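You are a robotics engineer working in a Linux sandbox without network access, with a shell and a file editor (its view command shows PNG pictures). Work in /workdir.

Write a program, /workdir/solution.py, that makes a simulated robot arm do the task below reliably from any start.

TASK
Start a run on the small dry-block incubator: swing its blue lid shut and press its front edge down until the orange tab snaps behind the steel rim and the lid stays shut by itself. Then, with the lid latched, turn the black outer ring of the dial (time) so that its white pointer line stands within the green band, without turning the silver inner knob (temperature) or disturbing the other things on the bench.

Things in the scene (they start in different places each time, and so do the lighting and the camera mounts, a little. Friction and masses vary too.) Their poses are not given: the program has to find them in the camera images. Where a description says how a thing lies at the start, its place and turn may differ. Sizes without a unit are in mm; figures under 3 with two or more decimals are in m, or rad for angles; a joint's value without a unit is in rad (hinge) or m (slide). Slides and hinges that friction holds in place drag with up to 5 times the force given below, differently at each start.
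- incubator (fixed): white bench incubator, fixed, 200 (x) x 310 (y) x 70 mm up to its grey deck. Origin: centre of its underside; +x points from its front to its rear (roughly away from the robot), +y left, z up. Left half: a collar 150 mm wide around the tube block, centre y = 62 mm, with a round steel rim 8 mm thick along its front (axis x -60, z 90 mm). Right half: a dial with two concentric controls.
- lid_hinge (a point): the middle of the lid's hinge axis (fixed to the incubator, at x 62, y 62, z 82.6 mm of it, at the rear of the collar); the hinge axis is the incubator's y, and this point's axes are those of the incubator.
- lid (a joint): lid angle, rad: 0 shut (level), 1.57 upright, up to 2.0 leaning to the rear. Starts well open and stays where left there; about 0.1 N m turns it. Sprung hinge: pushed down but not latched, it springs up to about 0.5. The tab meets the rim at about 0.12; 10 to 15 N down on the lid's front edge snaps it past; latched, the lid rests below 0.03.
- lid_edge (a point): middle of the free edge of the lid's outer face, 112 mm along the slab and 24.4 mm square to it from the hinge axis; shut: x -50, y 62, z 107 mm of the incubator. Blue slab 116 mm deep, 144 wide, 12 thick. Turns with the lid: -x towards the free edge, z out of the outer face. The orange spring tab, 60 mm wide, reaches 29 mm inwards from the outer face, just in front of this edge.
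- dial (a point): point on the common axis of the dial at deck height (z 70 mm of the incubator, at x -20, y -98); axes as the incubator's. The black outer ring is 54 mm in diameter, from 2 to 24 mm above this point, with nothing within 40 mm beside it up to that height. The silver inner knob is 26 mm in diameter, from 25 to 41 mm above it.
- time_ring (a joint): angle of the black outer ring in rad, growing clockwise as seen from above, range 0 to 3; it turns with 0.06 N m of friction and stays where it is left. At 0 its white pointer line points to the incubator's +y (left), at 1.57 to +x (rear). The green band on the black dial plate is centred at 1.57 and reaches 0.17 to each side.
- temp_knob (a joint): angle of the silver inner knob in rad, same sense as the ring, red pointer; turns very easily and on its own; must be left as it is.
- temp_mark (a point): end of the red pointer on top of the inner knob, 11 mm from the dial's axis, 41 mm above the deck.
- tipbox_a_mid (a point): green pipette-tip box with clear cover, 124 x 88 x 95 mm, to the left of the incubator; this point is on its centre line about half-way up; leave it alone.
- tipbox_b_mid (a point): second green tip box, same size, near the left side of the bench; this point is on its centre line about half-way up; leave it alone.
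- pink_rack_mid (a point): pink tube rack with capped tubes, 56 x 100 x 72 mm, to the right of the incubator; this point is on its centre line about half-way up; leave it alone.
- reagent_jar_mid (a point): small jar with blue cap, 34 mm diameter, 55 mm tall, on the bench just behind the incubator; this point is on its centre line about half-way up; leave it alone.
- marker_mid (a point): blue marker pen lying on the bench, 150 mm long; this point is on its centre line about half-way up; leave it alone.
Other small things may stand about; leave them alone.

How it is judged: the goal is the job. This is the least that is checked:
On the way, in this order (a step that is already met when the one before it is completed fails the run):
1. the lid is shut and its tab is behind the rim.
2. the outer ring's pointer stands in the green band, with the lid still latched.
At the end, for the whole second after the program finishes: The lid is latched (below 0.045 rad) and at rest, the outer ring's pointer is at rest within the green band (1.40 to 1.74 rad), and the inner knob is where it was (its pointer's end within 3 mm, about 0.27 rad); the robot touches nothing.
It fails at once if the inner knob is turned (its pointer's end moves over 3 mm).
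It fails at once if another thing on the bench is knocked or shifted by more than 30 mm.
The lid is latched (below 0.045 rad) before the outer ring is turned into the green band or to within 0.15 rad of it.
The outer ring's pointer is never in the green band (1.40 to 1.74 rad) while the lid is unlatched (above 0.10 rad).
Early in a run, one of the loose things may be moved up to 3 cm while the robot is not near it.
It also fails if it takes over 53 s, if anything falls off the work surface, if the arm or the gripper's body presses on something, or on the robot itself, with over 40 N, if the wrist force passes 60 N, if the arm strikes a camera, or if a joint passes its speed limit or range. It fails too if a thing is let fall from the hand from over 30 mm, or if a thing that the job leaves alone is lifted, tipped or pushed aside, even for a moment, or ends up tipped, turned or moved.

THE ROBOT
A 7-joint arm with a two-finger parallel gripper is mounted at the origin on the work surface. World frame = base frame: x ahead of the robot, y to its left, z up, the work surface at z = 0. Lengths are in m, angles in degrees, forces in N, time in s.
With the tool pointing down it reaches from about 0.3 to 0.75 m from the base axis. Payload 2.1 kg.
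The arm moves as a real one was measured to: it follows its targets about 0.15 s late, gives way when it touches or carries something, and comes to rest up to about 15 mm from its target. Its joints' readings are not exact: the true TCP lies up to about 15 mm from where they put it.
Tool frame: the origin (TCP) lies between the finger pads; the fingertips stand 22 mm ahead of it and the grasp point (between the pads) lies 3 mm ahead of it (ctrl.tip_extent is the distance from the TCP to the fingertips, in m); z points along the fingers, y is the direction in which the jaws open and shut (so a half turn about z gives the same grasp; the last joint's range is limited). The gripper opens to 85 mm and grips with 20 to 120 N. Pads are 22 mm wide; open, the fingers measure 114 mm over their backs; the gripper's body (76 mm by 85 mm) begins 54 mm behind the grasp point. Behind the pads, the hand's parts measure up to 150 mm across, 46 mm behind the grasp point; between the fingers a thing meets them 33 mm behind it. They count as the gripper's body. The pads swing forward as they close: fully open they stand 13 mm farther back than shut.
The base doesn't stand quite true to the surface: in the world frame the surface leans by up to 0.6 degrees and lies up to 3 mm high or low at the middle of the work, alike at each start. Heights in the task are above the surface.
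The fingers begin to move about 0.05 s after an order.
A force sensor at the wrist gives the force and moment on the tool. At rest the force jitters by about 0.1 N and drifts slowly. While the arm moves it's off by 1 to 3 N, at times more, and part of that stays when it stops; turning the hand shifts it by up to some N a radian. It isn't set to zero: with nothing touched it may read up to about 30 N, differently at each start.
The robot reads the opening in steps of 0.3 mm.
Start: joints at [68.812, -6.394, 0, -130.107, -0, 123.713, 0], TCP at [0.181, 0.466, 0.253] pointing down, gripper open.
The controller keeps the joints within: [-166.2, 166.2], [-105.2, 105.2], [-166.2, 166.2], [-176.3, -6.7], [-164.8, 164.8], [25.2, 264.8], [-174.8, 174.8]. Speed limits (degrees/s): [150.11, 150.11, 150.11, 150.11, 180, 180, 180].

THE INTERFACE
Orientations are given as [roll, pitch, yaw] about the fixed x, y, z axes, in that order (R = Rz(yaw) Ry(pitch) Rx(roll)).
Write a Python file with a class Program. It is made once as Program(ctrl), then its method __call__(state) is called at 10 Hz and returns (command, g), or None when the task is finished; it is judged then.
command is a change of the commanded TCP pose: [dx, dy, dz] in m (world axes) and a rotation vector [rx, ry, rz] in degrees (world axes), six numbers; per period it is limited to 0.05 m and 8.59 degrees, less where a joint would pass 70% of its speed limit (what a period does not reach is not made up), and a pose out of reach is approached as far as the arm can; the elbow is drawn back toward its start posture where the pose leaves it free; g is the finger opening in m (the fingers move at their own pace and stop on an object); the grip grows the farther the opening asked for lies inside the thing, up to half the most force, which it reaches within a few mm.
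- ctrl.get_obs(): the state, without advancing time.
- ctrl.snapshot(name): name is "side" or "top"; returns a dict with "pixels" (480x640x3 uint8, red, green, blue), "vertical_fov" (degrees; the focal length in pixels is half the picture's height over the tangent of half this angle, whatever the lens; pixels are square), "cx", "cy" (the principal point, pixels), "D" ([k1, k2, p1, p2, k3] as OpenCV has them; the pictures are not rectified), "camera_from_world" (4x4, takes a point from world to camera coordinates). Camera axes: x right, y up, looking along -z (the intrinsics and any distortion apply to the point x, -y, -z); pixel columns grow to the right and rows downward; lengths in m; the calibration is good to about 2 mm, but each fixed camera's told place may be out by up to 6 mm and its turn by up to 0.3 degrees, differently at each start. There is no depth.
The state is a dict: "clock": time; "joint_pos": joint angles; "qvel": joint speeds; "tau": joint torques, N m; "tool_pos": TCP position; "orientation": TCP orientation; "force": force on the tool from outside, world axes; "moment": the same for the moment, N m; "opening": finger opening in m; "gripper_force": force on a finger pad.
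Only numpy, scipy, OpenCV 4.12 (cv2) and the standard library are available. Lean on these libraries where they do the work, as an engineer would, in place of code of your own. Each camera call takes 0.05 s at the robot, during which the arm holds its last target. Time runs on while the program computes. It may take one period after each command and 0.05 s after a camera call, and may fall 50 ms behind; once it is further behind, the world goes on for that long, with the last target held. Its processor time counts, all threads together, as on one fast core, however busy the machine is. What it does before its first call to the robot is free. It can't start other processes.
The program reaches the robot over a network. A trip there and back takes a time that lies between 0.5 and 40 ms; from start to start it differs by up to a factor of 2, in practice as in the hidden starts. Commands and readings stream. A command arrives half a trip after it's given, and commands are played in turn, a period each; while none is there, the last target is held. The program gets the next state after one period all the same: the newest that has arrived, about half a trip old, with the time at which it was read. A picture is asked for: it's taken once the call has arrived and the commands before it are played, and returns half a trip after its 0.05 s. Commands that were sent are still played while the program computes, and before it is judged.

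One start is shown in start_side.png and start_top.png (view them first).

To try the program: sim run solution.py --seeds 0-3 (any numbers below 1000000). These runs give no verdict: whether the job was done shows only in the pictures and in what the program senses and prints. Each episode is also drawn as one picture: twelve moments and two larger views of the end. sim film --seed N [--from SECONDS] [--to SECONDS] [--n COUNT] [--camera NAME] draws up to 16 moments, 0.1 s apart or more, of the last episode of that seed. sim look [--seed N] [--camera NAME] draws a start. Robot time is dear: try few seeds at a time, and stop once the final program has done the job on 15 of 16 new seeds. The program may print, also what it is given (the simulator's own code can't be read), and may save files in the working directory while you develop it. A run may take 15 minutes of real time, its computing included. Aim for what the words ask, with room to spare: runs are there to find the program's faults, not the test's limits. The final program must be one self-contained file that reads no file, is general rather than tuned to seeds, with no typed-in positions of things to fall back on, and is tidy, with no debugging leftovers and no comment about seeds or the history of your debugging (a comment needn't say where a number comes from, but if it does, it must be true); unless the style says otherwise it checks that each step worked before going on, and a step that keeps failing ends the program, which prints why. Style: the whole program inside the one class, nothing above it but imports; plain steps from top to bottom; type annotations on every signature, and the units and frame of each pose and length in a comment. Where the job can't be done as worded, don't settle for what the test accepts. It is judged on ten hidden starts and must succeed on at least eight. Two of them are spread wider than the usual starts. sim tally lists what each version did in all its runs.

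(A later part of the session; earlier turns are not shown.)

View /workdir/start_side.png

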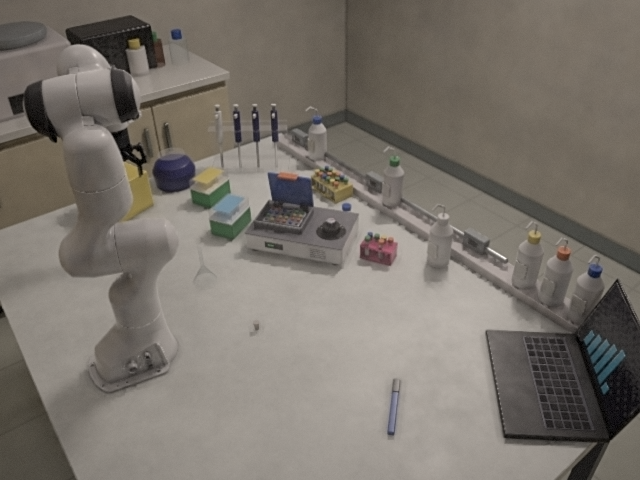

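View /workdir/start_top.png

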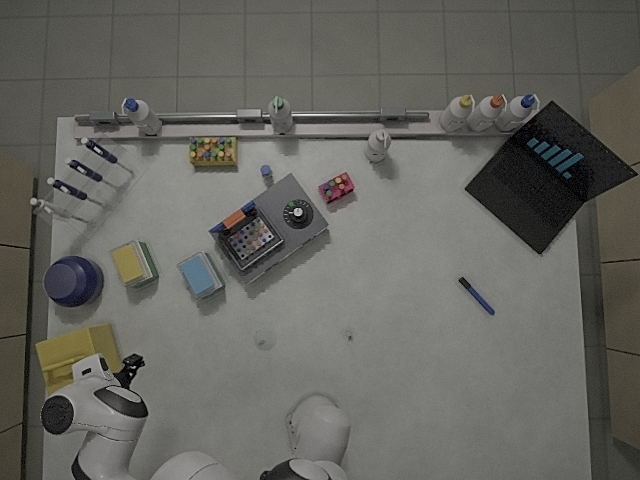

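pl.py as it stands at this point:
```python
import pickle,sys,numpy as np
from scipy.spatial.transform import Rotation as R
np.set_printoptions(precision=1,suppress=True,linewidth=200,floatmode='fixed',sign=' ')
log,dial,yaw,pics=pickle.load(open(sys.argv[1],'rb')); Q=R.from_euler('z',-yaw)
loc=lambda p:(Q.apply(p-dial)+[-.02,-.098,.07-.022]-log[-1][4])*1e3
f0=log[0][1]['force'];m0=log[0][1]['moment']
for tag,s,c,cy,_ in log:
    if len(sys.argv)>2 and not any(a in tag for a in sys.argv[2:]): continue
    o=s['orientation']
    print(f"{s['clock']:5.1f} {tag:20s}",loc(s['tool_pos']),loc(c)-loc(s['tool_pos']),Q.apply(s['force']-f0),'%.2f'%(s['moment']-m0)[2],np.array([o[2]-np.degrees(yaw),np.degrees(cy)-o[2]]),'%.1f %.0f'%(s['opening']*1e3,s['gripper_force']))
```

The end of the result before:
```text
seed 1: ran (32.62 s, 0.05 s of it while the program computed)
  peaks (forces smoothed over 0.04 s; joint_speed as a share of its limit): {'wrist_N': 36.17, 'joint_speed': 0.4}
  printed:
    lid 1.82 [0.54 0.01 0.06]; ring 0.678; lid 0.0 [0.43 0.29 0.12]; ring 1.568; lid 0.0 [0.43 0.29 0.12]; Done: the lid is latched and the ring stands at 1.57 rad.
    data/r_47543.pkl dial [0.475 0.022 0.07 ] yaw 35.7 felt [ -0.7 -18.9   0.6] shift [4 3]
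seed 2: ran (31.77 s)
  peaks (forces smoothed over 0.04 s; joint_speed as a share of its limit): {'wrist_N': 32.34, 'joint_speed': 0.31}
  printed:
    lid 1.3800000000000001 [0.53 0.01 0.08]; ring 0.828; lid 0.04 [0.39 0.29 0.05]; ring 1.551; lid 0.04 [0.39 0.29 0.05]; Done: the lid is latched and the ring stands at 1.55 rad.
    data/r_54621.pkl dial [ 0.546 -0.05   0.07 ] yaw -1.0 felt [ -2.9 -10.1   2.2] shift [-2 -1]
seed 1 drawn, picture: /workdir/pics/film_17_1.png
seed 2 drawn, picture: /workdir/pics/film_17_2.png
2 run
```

```bash
cd /workdir; python3 pl.py data/r_47543.pkl latch_lid turn_ring move/hold| grep -v "^ [0-6]\." | head -210
```

View /workdir/pics/film_17_2.png

```text
  2.6 move/hold            [ 158.6   81.1  243.2] [ 1.4 -0.3  1.2] [-0.5  0.3  0.6] -0.02 [-0.1  0.1] 0.0 0
  3.8 move/hold            [ 157.5   79.3  161.9] [ 2.5  1.6 -3.5] [-0.7  0.3 -0.4] -0.02 [-0.5  0.5] 0.0 0
  7.4 move/hold            [-25.9  82.8 128.0] [-5.3 -2.0  0.5] [ 0.5  0.1  1.3] -0.01 [-1.1  1.1] -0.0 1
  7.5 latch_lid/touch      [-27.0  82.9 128.1] [-4.2 -2.0 -1.7] [ 0.5  0.3  1.2] -0.03 [-1.0  1.0] -0.0 1
  7.6 latch_lid/touch      [-27.5  82.9 128.2] [-3.8 -2.1 -3.8] [ 0.8  0.5  1.1] -0.04 [-1.0  1.0] -0.0 1
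  7.7 latch_lid/touch      [-27.7  83.0 127.8] [-3.6 -2.1 -5.4] [ 1.1  0.2  1.2] -0.03 [-1.0  1.0] -0.0 1
  7.8 latch_lid/touch      [-28.2  83.0 126.9] [-3.1 -2.2 -6.4] [ 1.1  0.4  1.4] -0.03 [-1.0  1.0] -0.0 1
  7.9 latch_lid/touch      [-28.8  83.1 125.7] [-2.4 -2.3 -7.2] [ 0.9  0.1  1.2] -0.02 [-1.0  1.0] -0.0 1
  8.0 latch_lid/touch      [-29.5  83.2 124.5] [-1.8 -2.3 -8.1] [ 0.9  0.3  1.5] -0.03 [-1.0  1.0] -0.0 1
  8.1 latch_lid/touch      [-30.0  83.2 123.3] [-1.3 -2.4 -8.8] [ 0.8  0.3  1.5] -0.03 [-1.0  1.0] -0.0 1
  8.2 latch_lid/touch      [-30.6  83.3 121.6] [-0.7 -2.4 -9.2] [ 0.5  0.6  1.2] -0.02 [-1.0  1.0] -0.0 1
  8.3 latch_lid/touch      [-31.2  83.3 119.5] [-0.1 -2.4 -9.1] [-0.3  0.7  2.0] -0.03 [-0.9  0.9] -0.0 1
  8.4 latch_lid/touch      [-31.4  83.3 118.4] [  0.1  -2.4 -10.0] [-3.2  1.1  9.0] -0.01 [-0.9  0.9] -0.0 4
  8.5 latch_lid/touch      [-31.4  83.3 118.4] [  0.2  -2.4 -11.9] [-3.1  1.1  9.5] -0.02 [-0.9  0.9] -0.0 5
  8.6 latch_lid/touch      [-31.5  83.3 118.3] [  0.2  -2.4 -13.9] [-2.7  1.3 10.5] -0.01 [-0.9  0.9] -0.0 5
  8.7 latch_lid/touch      [-31.6  83.3 117.9] [  0.4  -2.5 -15.5] [-2.5  1.0  9.3] -0.01 [-0.9  0.9] -0.0 4
  8.8 latch_lid/touch      [-32.4  83.4 115.6] [  1.1  -2.5 -15.2] [-1.5  0.5  5.6] -0.01 [-0.9  0.9] -0.0 2
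  8.9 latch_lid/touch      [-33.7  83.5 110.6] [  2.5  -2.6 -12.2] [-1.5  0.5 -0.3] -0.03 [-0.9  0.9] -0.0 0
  9.0 latch_lid/touch      [-34.0  83.3 107.6] [  2.7  -2.5 -11.2] [-8.3  3.0 10.1] 0.01 [-0.9  0.9] -0.0 5
  9.1 latch_lid/touch      [-34.2  83.4 107.5] [  2.9  -2.5 -13.1] [-4.6  1.5 10.6] -0.02 [-0.9  0.9] -0.0 5
  9.2 latch_lid/touch      [-34.2  83.4 107.5] [  2.9  -2.5 -15.0] [-4.8  1.4 12.3] -0.02 [-0.9  0.9] -0.0 6
  9.3 latch_lid/touch      [-34.2  83.4 107.4] [  2.9  -2.6 -17.0] [-5.5  1.7 14.6] -0.01 [-0.9  0.9] -0.0 7
  9.4 latch_lid/touch      [-34.2  83.4 107.3] [  3.0  -2.6 -18.9] [-6.5  2.1 17.8] -0.00 [-0.8  0.8] -0.0 9
  9.5 latch_lid/touch      [-34.2  83.4 107.3] [  3.0  -2.6 -20.8] [-7.6  2.3 20.5] -0.01 [-0.8  0.8] -0.0 10
  9.6 latch_lid/touch      [-34.3  83.4 107.2] [  3.0  -2.6 -22.8] [-8.4  2.6 23.5] -0.00 [-0.8  0.8] -0.0 12
  9.7 latch_lid/touch      [-34.3  83.4 107.1] [  3.0  -2.6 -24.7] [-9.3  2.9 26.4] -0.01 [-0.8  0.8] -0.0 13
  9.8 latch_lid/touch      [-34.3  83.4 107.1] [  3.0  -2.6 -26.6] [-10.4   3.1  29.4] 0.00 [-0.8  0.8] -0.0 15
  9.9 latch_lid/move       [-34.3  83.4 107.0] [  3.0  -2.5 -24.7] [-11.4   3.4  32.1] 0.00 [-0.8  0.8] -0.0 16
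 10.0 latch_lid/move       [-34.3  83.5 107.0] [  2.8  -2.4 -19.1] [-12.3   3.7  34.4] 0.01 [-0.8  0.8] -0.0 17
 10.1 latch_lid/move       [-34.3  83.5 107.0] [  2.5  -2.1 -10.4] [-12.0   3.7  32.8] 0.00 [-0.8  0.8] -0.0 16
 10.2 latch_lid/move       [-34.2  83.4 107.2] [ 2.0 -1.8  0.7] [-10.7   3.1  26.3] -0.01 [-0.8  0.8] -0.0 13
 10.3 latch_lid/move       [-34.1  83.4 107.4] [ 1.5 -1.5 13.3] [-9.0  2.4 16.3] -0.01 [-0.8  0.8] -0.0 8
 10.4 latch_lid/move       [-33.9  83.4 107.8] [ 0.9 -1.1 26.3] [-6.0  1.6  4.0] -0.01 [-0.8  0.8] -0.0 2
 10.5 latch_lid/move       [-31.8  83.1 110.2] [-1.6 -0.4 36.8] [-0.7 -0.6 -1.2] -0.02 [-0.8  0.8] -0.0 0
 10.6 latch_lid/move       [-27.3  82.3 118.5] [-6.4  0.7 39.7] [-0.1 -0.4 -1.3] -0.03 [-0.7  0.7] 0.0 0
 10.7 latch_lid/move       [-25.2  82.1 131.8] [-8.9  1.2 35.1] [-0.8 -0.1  0.5] -0.01 [-0.7  0.7] 0.0 0
 10.8 latch_lid/move       [-25.1  82.3 146.7] [-9.2  1.1 25.8] [-0.6  1.3 -0.1] -0.03 [-0.6  0.6] 0.0 0
 10.9 latch_lid/move       [-26.5  82.8 159.3] [-7.8  0.6 15.1] [-0.2  0.5  1.0] -0.02 [-0.6  0.6] 0.0 0
 11.0 move/hold            [-28.3  83.4 167.8] [-6.0  0.0  6.6] [-1.1  0.3  0.6] -0.02 [-0.6  0.6] 0.0 0
 11.1 move/hold            [-29.6  83.8 171.9] [-4.7 -0.4  2.5] [-0.9  0.4  0.6] -0.02 [-0.6  0.6] 0.0 0
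 11.2 move/hold            [-30.0  83.9 172.7] [-4.3 -0.5  1.7] [-0.7  0.2 -0.2] -0.02 [-0.6  0.6] 0.0 0
 12.9 move/hold            [-110.0   67.1   87.8] [ 3.7 -3.2 -5.8] [-0.3 -0.1 -0.6] -0.02 [-1.0  1.0] 0.0 0
 13.0 move/hold            [-109.8   66.9   82.8] [ 3.6 -3.1 -0.8] [-0.4  0.3  0.0] -0.01 [-1.0  1.0] 0.0 0
 13.1 move/hold            [-109.7   66.8   81.1] [ 3.4 -3.0  0.9] [-0.7  0.2 -0.0] -0.03 [-1.0  1.0] 0.0 0
 15.2 move/hold            [-82.0  64.0  78.5] [-9.0 -0.1  3.5] [-0.6  0.2 -0.4] -0.02 [ 0.5 -0.5] 0.0 0
 18.1 move/hold            [ 33.1 -42.8  84.5] [ 4.9 -0.9 -2.5] [-0.2  0.4  0.2] -0.02 [-0.5  0.5] 0.0 0
 18.2 move/hold            [ 33.3 -42.9  82.7] [ 4.7 -0.8 -0.7] [-0.8  0.2  0.1] -0.02 [-0.5  0.5] 0.0 0
 18.3 move/hold            [ 33.4 -42.9  82.4] [ 4.6 -0.7 -0.4] [-0.7  0.0  0.4] -0.03 [-0.5  0.5] 0.0 0
 20.0 move/hold            [ 35.3 -34.9  81.1] [  2.7 -10.1   0.9] [-0.4  0.8  0.0] -0.01 [ 0.1 -0.1] 0.0 0
 20.7 move/hold            [ 44.9 -49.6 121.4] [-6.9  4.6 13.6] [-0.9  0.5  0.8] -0.02 [-0.5  0.5] 0.0 0
 20.8 move/hold            [ 43.7 -48.7 132.0] [-5.7  3.7  3.0] [-0.9  0.2  0.7] -0.02 [-0.5  0.5] 0.0 0
 20.9 turn_ring/move       [ 42.8 -48.1 135.8] [-7.7  0.5 -1.1] [-1.1  0.1  0.5] -0.02 [-0.5  1.8] 0.0 0
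 21.0 turn_ring/move       [ 42.2 -47.7 135.3] [-15.1  -7.3  -1.3] [-0.5  0.3 -0.1] -0.03 [-0.5  5.3] 5.8 0
 21.1 turn_ring/move       [ 41.1 -48.0 134.6] [-25.7 -17.6  -1.6] [-0.4  0.7  0.4] -0.02 [-0.0 10.0] 20.7 0
 21.2 turn_ring/move       [ 37.0 -52.0 133.1] [-34.5 -25.4  -1.1] [-0.0  1.4 -0.4] -0.02 [  2.0  13.7] 35.9 0
 21.3 turn_ring/move       [ 27.9 -62.0 130.2] [-36.9 -26.0   0.7] [ 0.8  1.5 -0.7] -0.01 [  5.5  15.2] 50.5 0
 21.4 turn_ring/move       [ 14.4 -76.1 127.4] [-31.6 -19.3   2.9] [-0.5 -0.6 -0.2] -0.02 [ 10.2  14.1] 65.4 0
 21.5 turn_ring/move       [  0.2 -89.6 125.9] [-20.2  -8.4   4.1] [-0.8 -1.1 -0.1] -0.02 [ 15.2  10.4] 79.0 0
 21.6 move/hold            [-11.1 -98.8 125.7] [-8.9  0.8  4.3] [-1.9 -1.1 -0.0] -0.01 [ 19.6   6.0] 85.1 0
 21.7 move/hold            [ -17.0 -102.4  126.3] [-3.0  4.4  3.7] [-0.7 -0.6  0.3] -0.01 [ 22.5   3.1] 85.1 0
 21.8 move/hold            [ -18.2 -101.8  127.0] [-1.8  3.8  3.0] [-0.1 -0.0  0.2] -0.01 [ 23.9   1.7] 85.1 0
 21.9 turn_ring/settle     [ -18.0 -101.1  127.2] [-2.4  3.7  3.4] [-0.3  0.0  0.4] -0.01 [ 24.4   1.2] 85.1 0
 22.0 turn_ring/settle     [ -17.8 -100.7  127.2] [-3.1  3.9  4.0] [-0.3  0.2 -0.1] -0.01 [ 24.6   0.9] 85.1 0
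 22.1 turn_ring/settle     [ -17.6 -100.4  127.1] [-3.7  4.1  4.6] [ 0.2 -0.2 -0.0] -0.01 [ 24.7   0.9] 85.1 0
 22.2 turn_ring/settle     [ -17.5 -100.0  127.2] [-4.3  4.0  5.1] [ 0.2  0.0 -0.0] -0.01 [ 24.7   0.8] 85.1 0
 22.3 turn_ring/move       [-17.5 -99.4 127.6] [-4.3  3.4  3.6] [ 0.3 -0.3 -0.1] 0.00 [ 24.8   0.8] 85.1 0
 22.4 turn_ring/move       [-17.7 -98.8 128.2] [-4.1  2.9 -0.2] [-0.1  0.1  0.1] -0.01 [ 24.8   0.7] 85.1 0
 22.5 turn_ring/move       [-18.1 -98.3 128.4] [-3.7  2.3 -5.4] [-0.1 -0.1  0.5] -0.01 [ 24.9   0.7] 85.1 0
 22.6 turn_ring/move       [-19.3 -97.5 127.3] [ -2.5   1.5 -10.8] [ 0.5 -0.0  0.2] -0.01 [ 24.9   0.7] 85.1 0
 22.7 turn_ring/move       [-21.6 -96.0 125.1] [ -0.2   0.0 -16.0] [-0.2 -0.6  0.5] -0.01 [ 24.8   0.7] 85.1 0
 22.8 turn_ring/move       [-23.8 -94.5 121.7] [  2.0  -1.4 -20.3] [-0.2  0.0  1.0] -0.01 [ 24.8   0.7] 85.1 0
 22.9 turn_ring/move       [-24.9 -93.8 116.0] [  3.1  -2.1 -21.9] [ 0.2 -0.2  0.6] -0.01 [ 24.8   0.7] 85.1 0
 23.0 turn_ring/move       [-25.4 -93.6 108.1] [  3.6  -2.4 -20.5] [ 0.4  0.1  0.7] -0.01 [ 24.9   0.7] 85.1 0
 23.1 turn_ring/move       [-25.4 -93.7  99.6] [  3.6  -2.2 -17.1] [ 0.1  0.1 -0.2] -0.01 [ 24.9   0.7] 85.1 0
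 23.2 turn_ring/move       [-25.2 -94.0  91.8] [  3.4  -1.9 -12.4] [ 0.2 -0.5 -0.3] -0.01 [ 24.9   0.7] 85.1 0
 23.3 turn_ring/move       [-24.9 -94.4  85.5] [ 3.1 -1.5 -7.2] [ 0.0  0.3 -0.3] -0.00 [ 24.9   0.6] 85.1 0
 23.4 move/hold            [-24.6 -94.7  81.1] [ 2.8 -1.3 -2.8] [-0.4 -0.0 -0.1] -0.00 [ 24.9   0.6] 85.1 0
 23.5 move/hold            [-24.4 -94.8  78.7] [ 2.6 -1.1 -0.5] [ 0.0 -0.0 -0.1] -0.01 [ 24.9   0.6] 85.1 0
 23.6 move/hold            [-24.3 -94.9  78.3] [ 2.4 -1.0 -0.1] [-0.2  0.3  0.2] -0.01 [ 24.9   0.6] 85.1 0
 23.7 turn_ring/settle     [-24.1 -95.0  78.4] [ 3.1 -1.5 -0.6] [-0.1  0.1  0.1] 0.00 [ 24.9   0.6] 85.1 0
 23.8 turn_ring/settle     [-24.1 -95.0  78.4] [ 3.9 -2.2 -1.1] [ 0.1  0.1  0.2] -0.00 [ 24.9   0.6] 85.1 0
 23.9 turn_ring/settle     [-23.9 -95.1  78.4] [ 4.5 -2.7 -1.6] [-0.0  0.2  0.2] -0.01 [ 24.9   0.6] 85.1 0
 24.0 turn_ring/settle     [-23.7 -95.2  78.5] [ 5.1 -3.1 -2.2] [ 0.3  0.2  0.3] -0.02 [ 24.9   0.6] 85.1 0
 24.1 turn_ring/settle     [-23.5 -95.4  78.5] [ 5.6 -3.4 -2.7] [-0.0  0.2 -0.0] -0.01 [ 24.9   0.6] 85.1 0
 24.2 turn_ring/settle     [-23.3 -95.5  78.2] [ 6.0 -3.8 -2.9] [-0.1  0.3  0.2] -0.01 [ 24.9   0.6] 85.1 0
 24.3 turn_ring/settle     [-23.1 -95.7  77.6] [ 6.4 -4.1 -2.6] [-0.1  0.0  0.4] -0.01 [ 24.9   0.6] 85.1 0
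 24.4 turn_ring/settle     [-22.9 -95.9  77.0] [ 6.8 -4.3 -2.1] [-0.1  0.1 -0.0] -0.00 [ 24.9   0.6] 85.1 0
 24.5 turn_ring/settle     [-22.4 -96.2  76.5] [ 6.8 -4.4 -1.8] [-0.2  0.1  0.1] -0.01 [ 24.9   0.6] 85.1 0
 24.6 turn_ring/hold       [-21.7 -96.7  76.3] [ 6.1 -3.9 -1.6] [-0.3  0.1  0.0] -0.00 [ 24.9   0.7] 85.1 0
 24.7 turn_ring/hold       [-21.0 -97.2  76.2] [ 5.4 -3.4 -1.5] [ 0.0  0.2  0.1] -0.01 [ 24.9   0.7] 79.3 0
 24.8 turn_ring/hold       [-20.6 -97.5  76.1] [ 5.0 -3.1 -1.3] [ 0.1 -0.0  0.0] -0.01 [ 24.9   0.7] 65.8 0
 24.9 turn_ring/hold       [-20.9 -95.7  76.2] [ 5.3 -4.9 -1.5] [-11.8  -2.8   7.5] -0.03 [ 24.9   0.6] 51.9 62
 25.0 turn_ring/hold       [-21.2 -95.9  76.4] [ 5.6 -4.7 -1.6] [-1.6  3.0  2.4] -0.11 [ 24.9   0.7] 51.5 62
 25.1 turn_ring/hold       [-21.2 -95.8  76.4] [ 5.6 -4.7 -1.6] [-2.0  2.3  2.3] -0.12 [ 24.9   0.6] 51.5 62
 25.2 turn_ring/hold       [-21.2 -95.8  76.4] [ 5.6 -4.7 -1.6] [-2.1  2.4  2.5] -0.11 [ 24.9   0.7] 51.5 62
 25.3 turn_ring/hold       [-21.2 -95.8  76.4] [ 5.6 -4.7 -1.6] [-2.0  2.3  2.6] -0.10 [ 24.9   0.7] 51.5 62
 25.4 turn_ring/move       [-21.2 -95.8  76.4] [ 5.5 -4.7 -1.6] [-2.1  2.4  2.5] -0.10 [ 24.9   0.2] 51.5 62
 25.5 turn_ring/move       [-21.2 -95.8  76.4] [ 5.4 -4.5 -1.6] [-2.1  2.4  2.5] -0.08 [24.9 -1.3] 51.5 62
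 25.6 turn_ring/move       [-21.2 -95.9  76.4] [ 5.1 -4.3 -1.5] [-1.8  2.8  2.6] -0.09 [24.9 -3.7] 51.5 62
 25.7 turn_ring/move       [-21.2 -95.9  76.4] [ 4.8 -4.0 -1.4] [-1.4  3.0  2.5] -0.01 [24.9 -6.9] 51.5 62
 25.8 turn_ring/move       [-21.2 -95.9  76.4] [ 4.4 -3.6 -1.3] [-1.5  3.0  2.0] 0.16 [ 24.1 -10.1] 51.5 62
 25.9 turn_ring/move       [-21.2 -95.9  76.4] [ 3.9 -3.2 -1.1] [-0.9  2.0  1.4] 0.17 [ 22.1 -12.5] 51.5 62
 26.0 turn_ring/move       [-21.2 -95.9  76.4] [ 3.3 -2.8 -1.0] [-0.9  0.8  0.9] 0.15 [ 19.0 -14.3] 51.5 62
 26.1 turn_ring/move       [-21.2 -96.0  76.4] [ 2.8 -2.2 -0.8] [-0.1 -0.3  0.1] 0.16 [ 15.1 -15.5] 51.5 62
 26.2 turn_ring/move       [-21.2 -96.1  76.4] [ 2.2 -1.6 -0.7] [-0.1  0.7 -0.8] 0.16 [ 10.7 -16.1] 51.5 62
 26.3 turn_ring/move       [-21.2 -96.2  76.4] [ 1.7 -1.1 -0.5] [ 0.0 -0.0 -1.0] 0.16 [  6.0 -16.2] 51.5 62
 26.4 turn_ring/move       [-21.2 -96.3  76.4] [ 1.3 -0.6 -0.4] [-0.1  1.2 -1.5] 0.14 [  1.0 -15.8] 51.5 62
 26.5 turn_ring/move       [-21.2 -96.4  76.4] [ 0.8 -0.1 -0.3] [ 0.6  1.4 -2.2] 0.14 [ -3.9 -14.8] 51.5 63
 26.6 turn_ring/move       [-21.2 -96.5  76.4] [ 0.5  0.3 -0.2] [ 0.4  0.9 -2.2] 0.15 [ -8.6 -13.3] 51.5 63
 26.7 turn_ring/move       [-21.2 -96.6  76.4] [ 0.3  0.6 -0.1] [ 0.1  0.8 -1.7] 0.14 [-12.9 -11.3] 51.5 63
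 26.8 turn_ring/move       [-21.3 -96.7  76.4] [ 0.1  0.8 -0.0] [-0.2  0.4 -0.3] 0.15 [-16.7  -9.0] 51.5 63
 26.9 turn_ring/move       [-21.3 -96.7  76.4] [ 0.1  0.9  0.0] [-0.2  0.7 -0.6] 0.14 [-19.7  -6.5] 51.5 63
 27.0 move/hold            [-21.3 -96.8  76.4] [ 0.1  0.9  0.0] [-0.3  0.8 -0.5] 0.14 [-22.0  -4.2] 51.5 63
 27.1 move/hold            [-21.3 -96.8  76.4] [ 0.1  1.0  0.0] [-0.3  0.7 -0.2] 0.15 [-23.3  -2.9] 51.5 63
 27.2 move/hold            [-21.3 -96.8  76.4] [ 0.1  1.0  0.0] [-0.5  0.3 -0.3] 0.14 [-23.9  -2.3] 51.5 63
 27.3 move/hold            [-21.3 -96.8  76.4] [ 0.1  1.0  0.0] [-0.6  0.3 -0.5] 0.15 [-24.1  -2.1] 51.5 63
 27.4 set_time/turn_ring   [-21.3 -96.8  76.4] [ 0.1  1.0  0.0] [-0.7  0.3 -0.5] 0.14 [-24.2  -2.5] 51.5 63
 27.5 set_time/turn_ring   [-21.3 -96.8  76.4] [ 0.1  1.0  0.0] [-0.7  0.3 -0.6] 0.14 [-24.3  -2.9] 51.5 63
 27.6 set_time/turn_ring   [-21.3 -96.8  76.4] [ 0.1  1.0  0.0] [-0.8  0.3 -0.5] 0.15 [-24.5  -3.1] 51.5 63
 27.7 set_time/turn_ring   [-21.3 -96.8  76.4] [ 0.1  1.0  0.0] [-0.8 -0.0 -0.2] 0.15 [-24.9  -3.0] 51.5 63
 27.8 set_time/turn_ring   [-21.3 -96.8  76.4] [ 0.1  1.0  0.0] [-1.0  0.2 -0.3] 0.15 [-25.3  -2.8] 51.5 63
 27.9 turn_ring/hold       [-21.3 -96.8  76.4] [ 0.1  1.0  0.0] [-1.1  0.1 -0.5] 0.15 [-25.7  -2.4] 51.5 63
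 28.0 turn_ring/hold       [-21.9 -96.5  75.5] [ 0.8  0.6  0.9] [-1.5  0.8 -0.4] -0.02 [-26.1  -2.0] 57.3 0
 28.1 turn_ring/hold       [-22.4 -96.2  75.1] [ 1.2  0.4  1.3] [-0.8  0.6  0.5] -0.03 [-26.5  -1.7] 71.5 0
 28.2 turn_ring/hold       [-22.3 -96.2  75.1] [ 1.1  0.4  1.3] [-0.9  0.7  0.1] -0.01 [-26.6  -1.5] 84.1 0
 28.3 turn_ring/hold       [-22.3 -96.2  75.1] [ 1.1  0.4  1.3] [-1.0  0.4  0.2] -0.03 [-26.7  -1.5] 85.1 0
 28.4 turn_ring/hold       [-22.3 -96.2  75.1] [ 1.1  0.4  1.3] [-0.9  0.4  0.0] -0.03 [-26.7  -1.5] 85.1 0
 28.5 turn_ring/move       [-22.3 -96.2  75.1] [ 1.1  0.4  3.1] [-0.9  0.5  0.1] -0.03 [-26.7  -1.5] 85.1 0
 28.6 turn_ring/move       [-22.3 -96.2  75.1] [ 1.1  0.4  8.3] [-1.1  0.3  0.0] -0.03 [-26.7  -1.4] 85.1 0
 28.7 turn_ring/move       [-22.3 -96.2  75.1] [  1.1   0.4  16.4] [-1.0  0.5 -0.2] -0.03 [-26.7  -1.4] 85.1 0
 28.8 turn_ring/move       [-21.8 -96.5  76.2] [  0.7   0.7  25.6] [-0.8  0.7  0.0] -0.02 [-26.7  -1.4] 85.1 0
 28.9 turn_ring/move       [-19.9 -97.7  80.9] [-1.2  1.9 32.2] [-1.2  0.6 -0.1] -0.03 [-26.8  -1.4] 85.1 0
 29.0 turn_ring/move       [-16.9 -99.7  89.6] [-4.3  3.8 35.0] [-1.2  0.5 -0.3] -0.02 [-26.8  -1.4] 85.1 0
 29.1 turn_ring/move       [ -15.6 -100.2  100.6] [-5.6  4.4 34.2] [-0.8  0.5 -1.0] -0.02 [-26.8  -1.4] 85.1 0
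 29.2 turn_ring/move       [ -15.4 -100.1  113.3] [-5.8  4.2 29.7] [-1.1  1.2  0.0] -0.02 [-26.8  -1.3] 85.1 0
 29.3 turn_ring/move       [-15.5 -99.7 125.7] [-5.6  3.8 22.5] [-1.4  0.7 -0.5] -0.03 [-26.9  -1.3] 85.1 0
 29.4 turn_ring/move       [-16.1 -99.2 136.1] [-5.1  3.4 13.9] [-0.6  1.2  0.3] -0.02 [-26.9  -1.3] 85.1 0
 29.5 move/hold            [-16.7 -98.7 143.3] [-4.5  2.9  6.7] [-0.9  1.0  0.4] -0.02 [-26.9  -1.3] 85.1 0
 30.9 move/hold            [  48.8  100.5  184.1] [-2.1  6.9  5.3] [-1.6  1.0  0.3] -0.02 [-1.9  1.9] 85.1 0
 31.0 move/hold            [  50.5  105.5  185.5] [-3.8  1.9  3.9] [-0.4  0.5 -0.2] -0.02 [-1.1  1.1] 85.1 0
 31.1 move/hold            [  50.8  106.1  185.9] [-4.1  1.3  3.5] [-0.6  0.2  0.1] -0.02 [-0.8  0.8] 85.1 0
```

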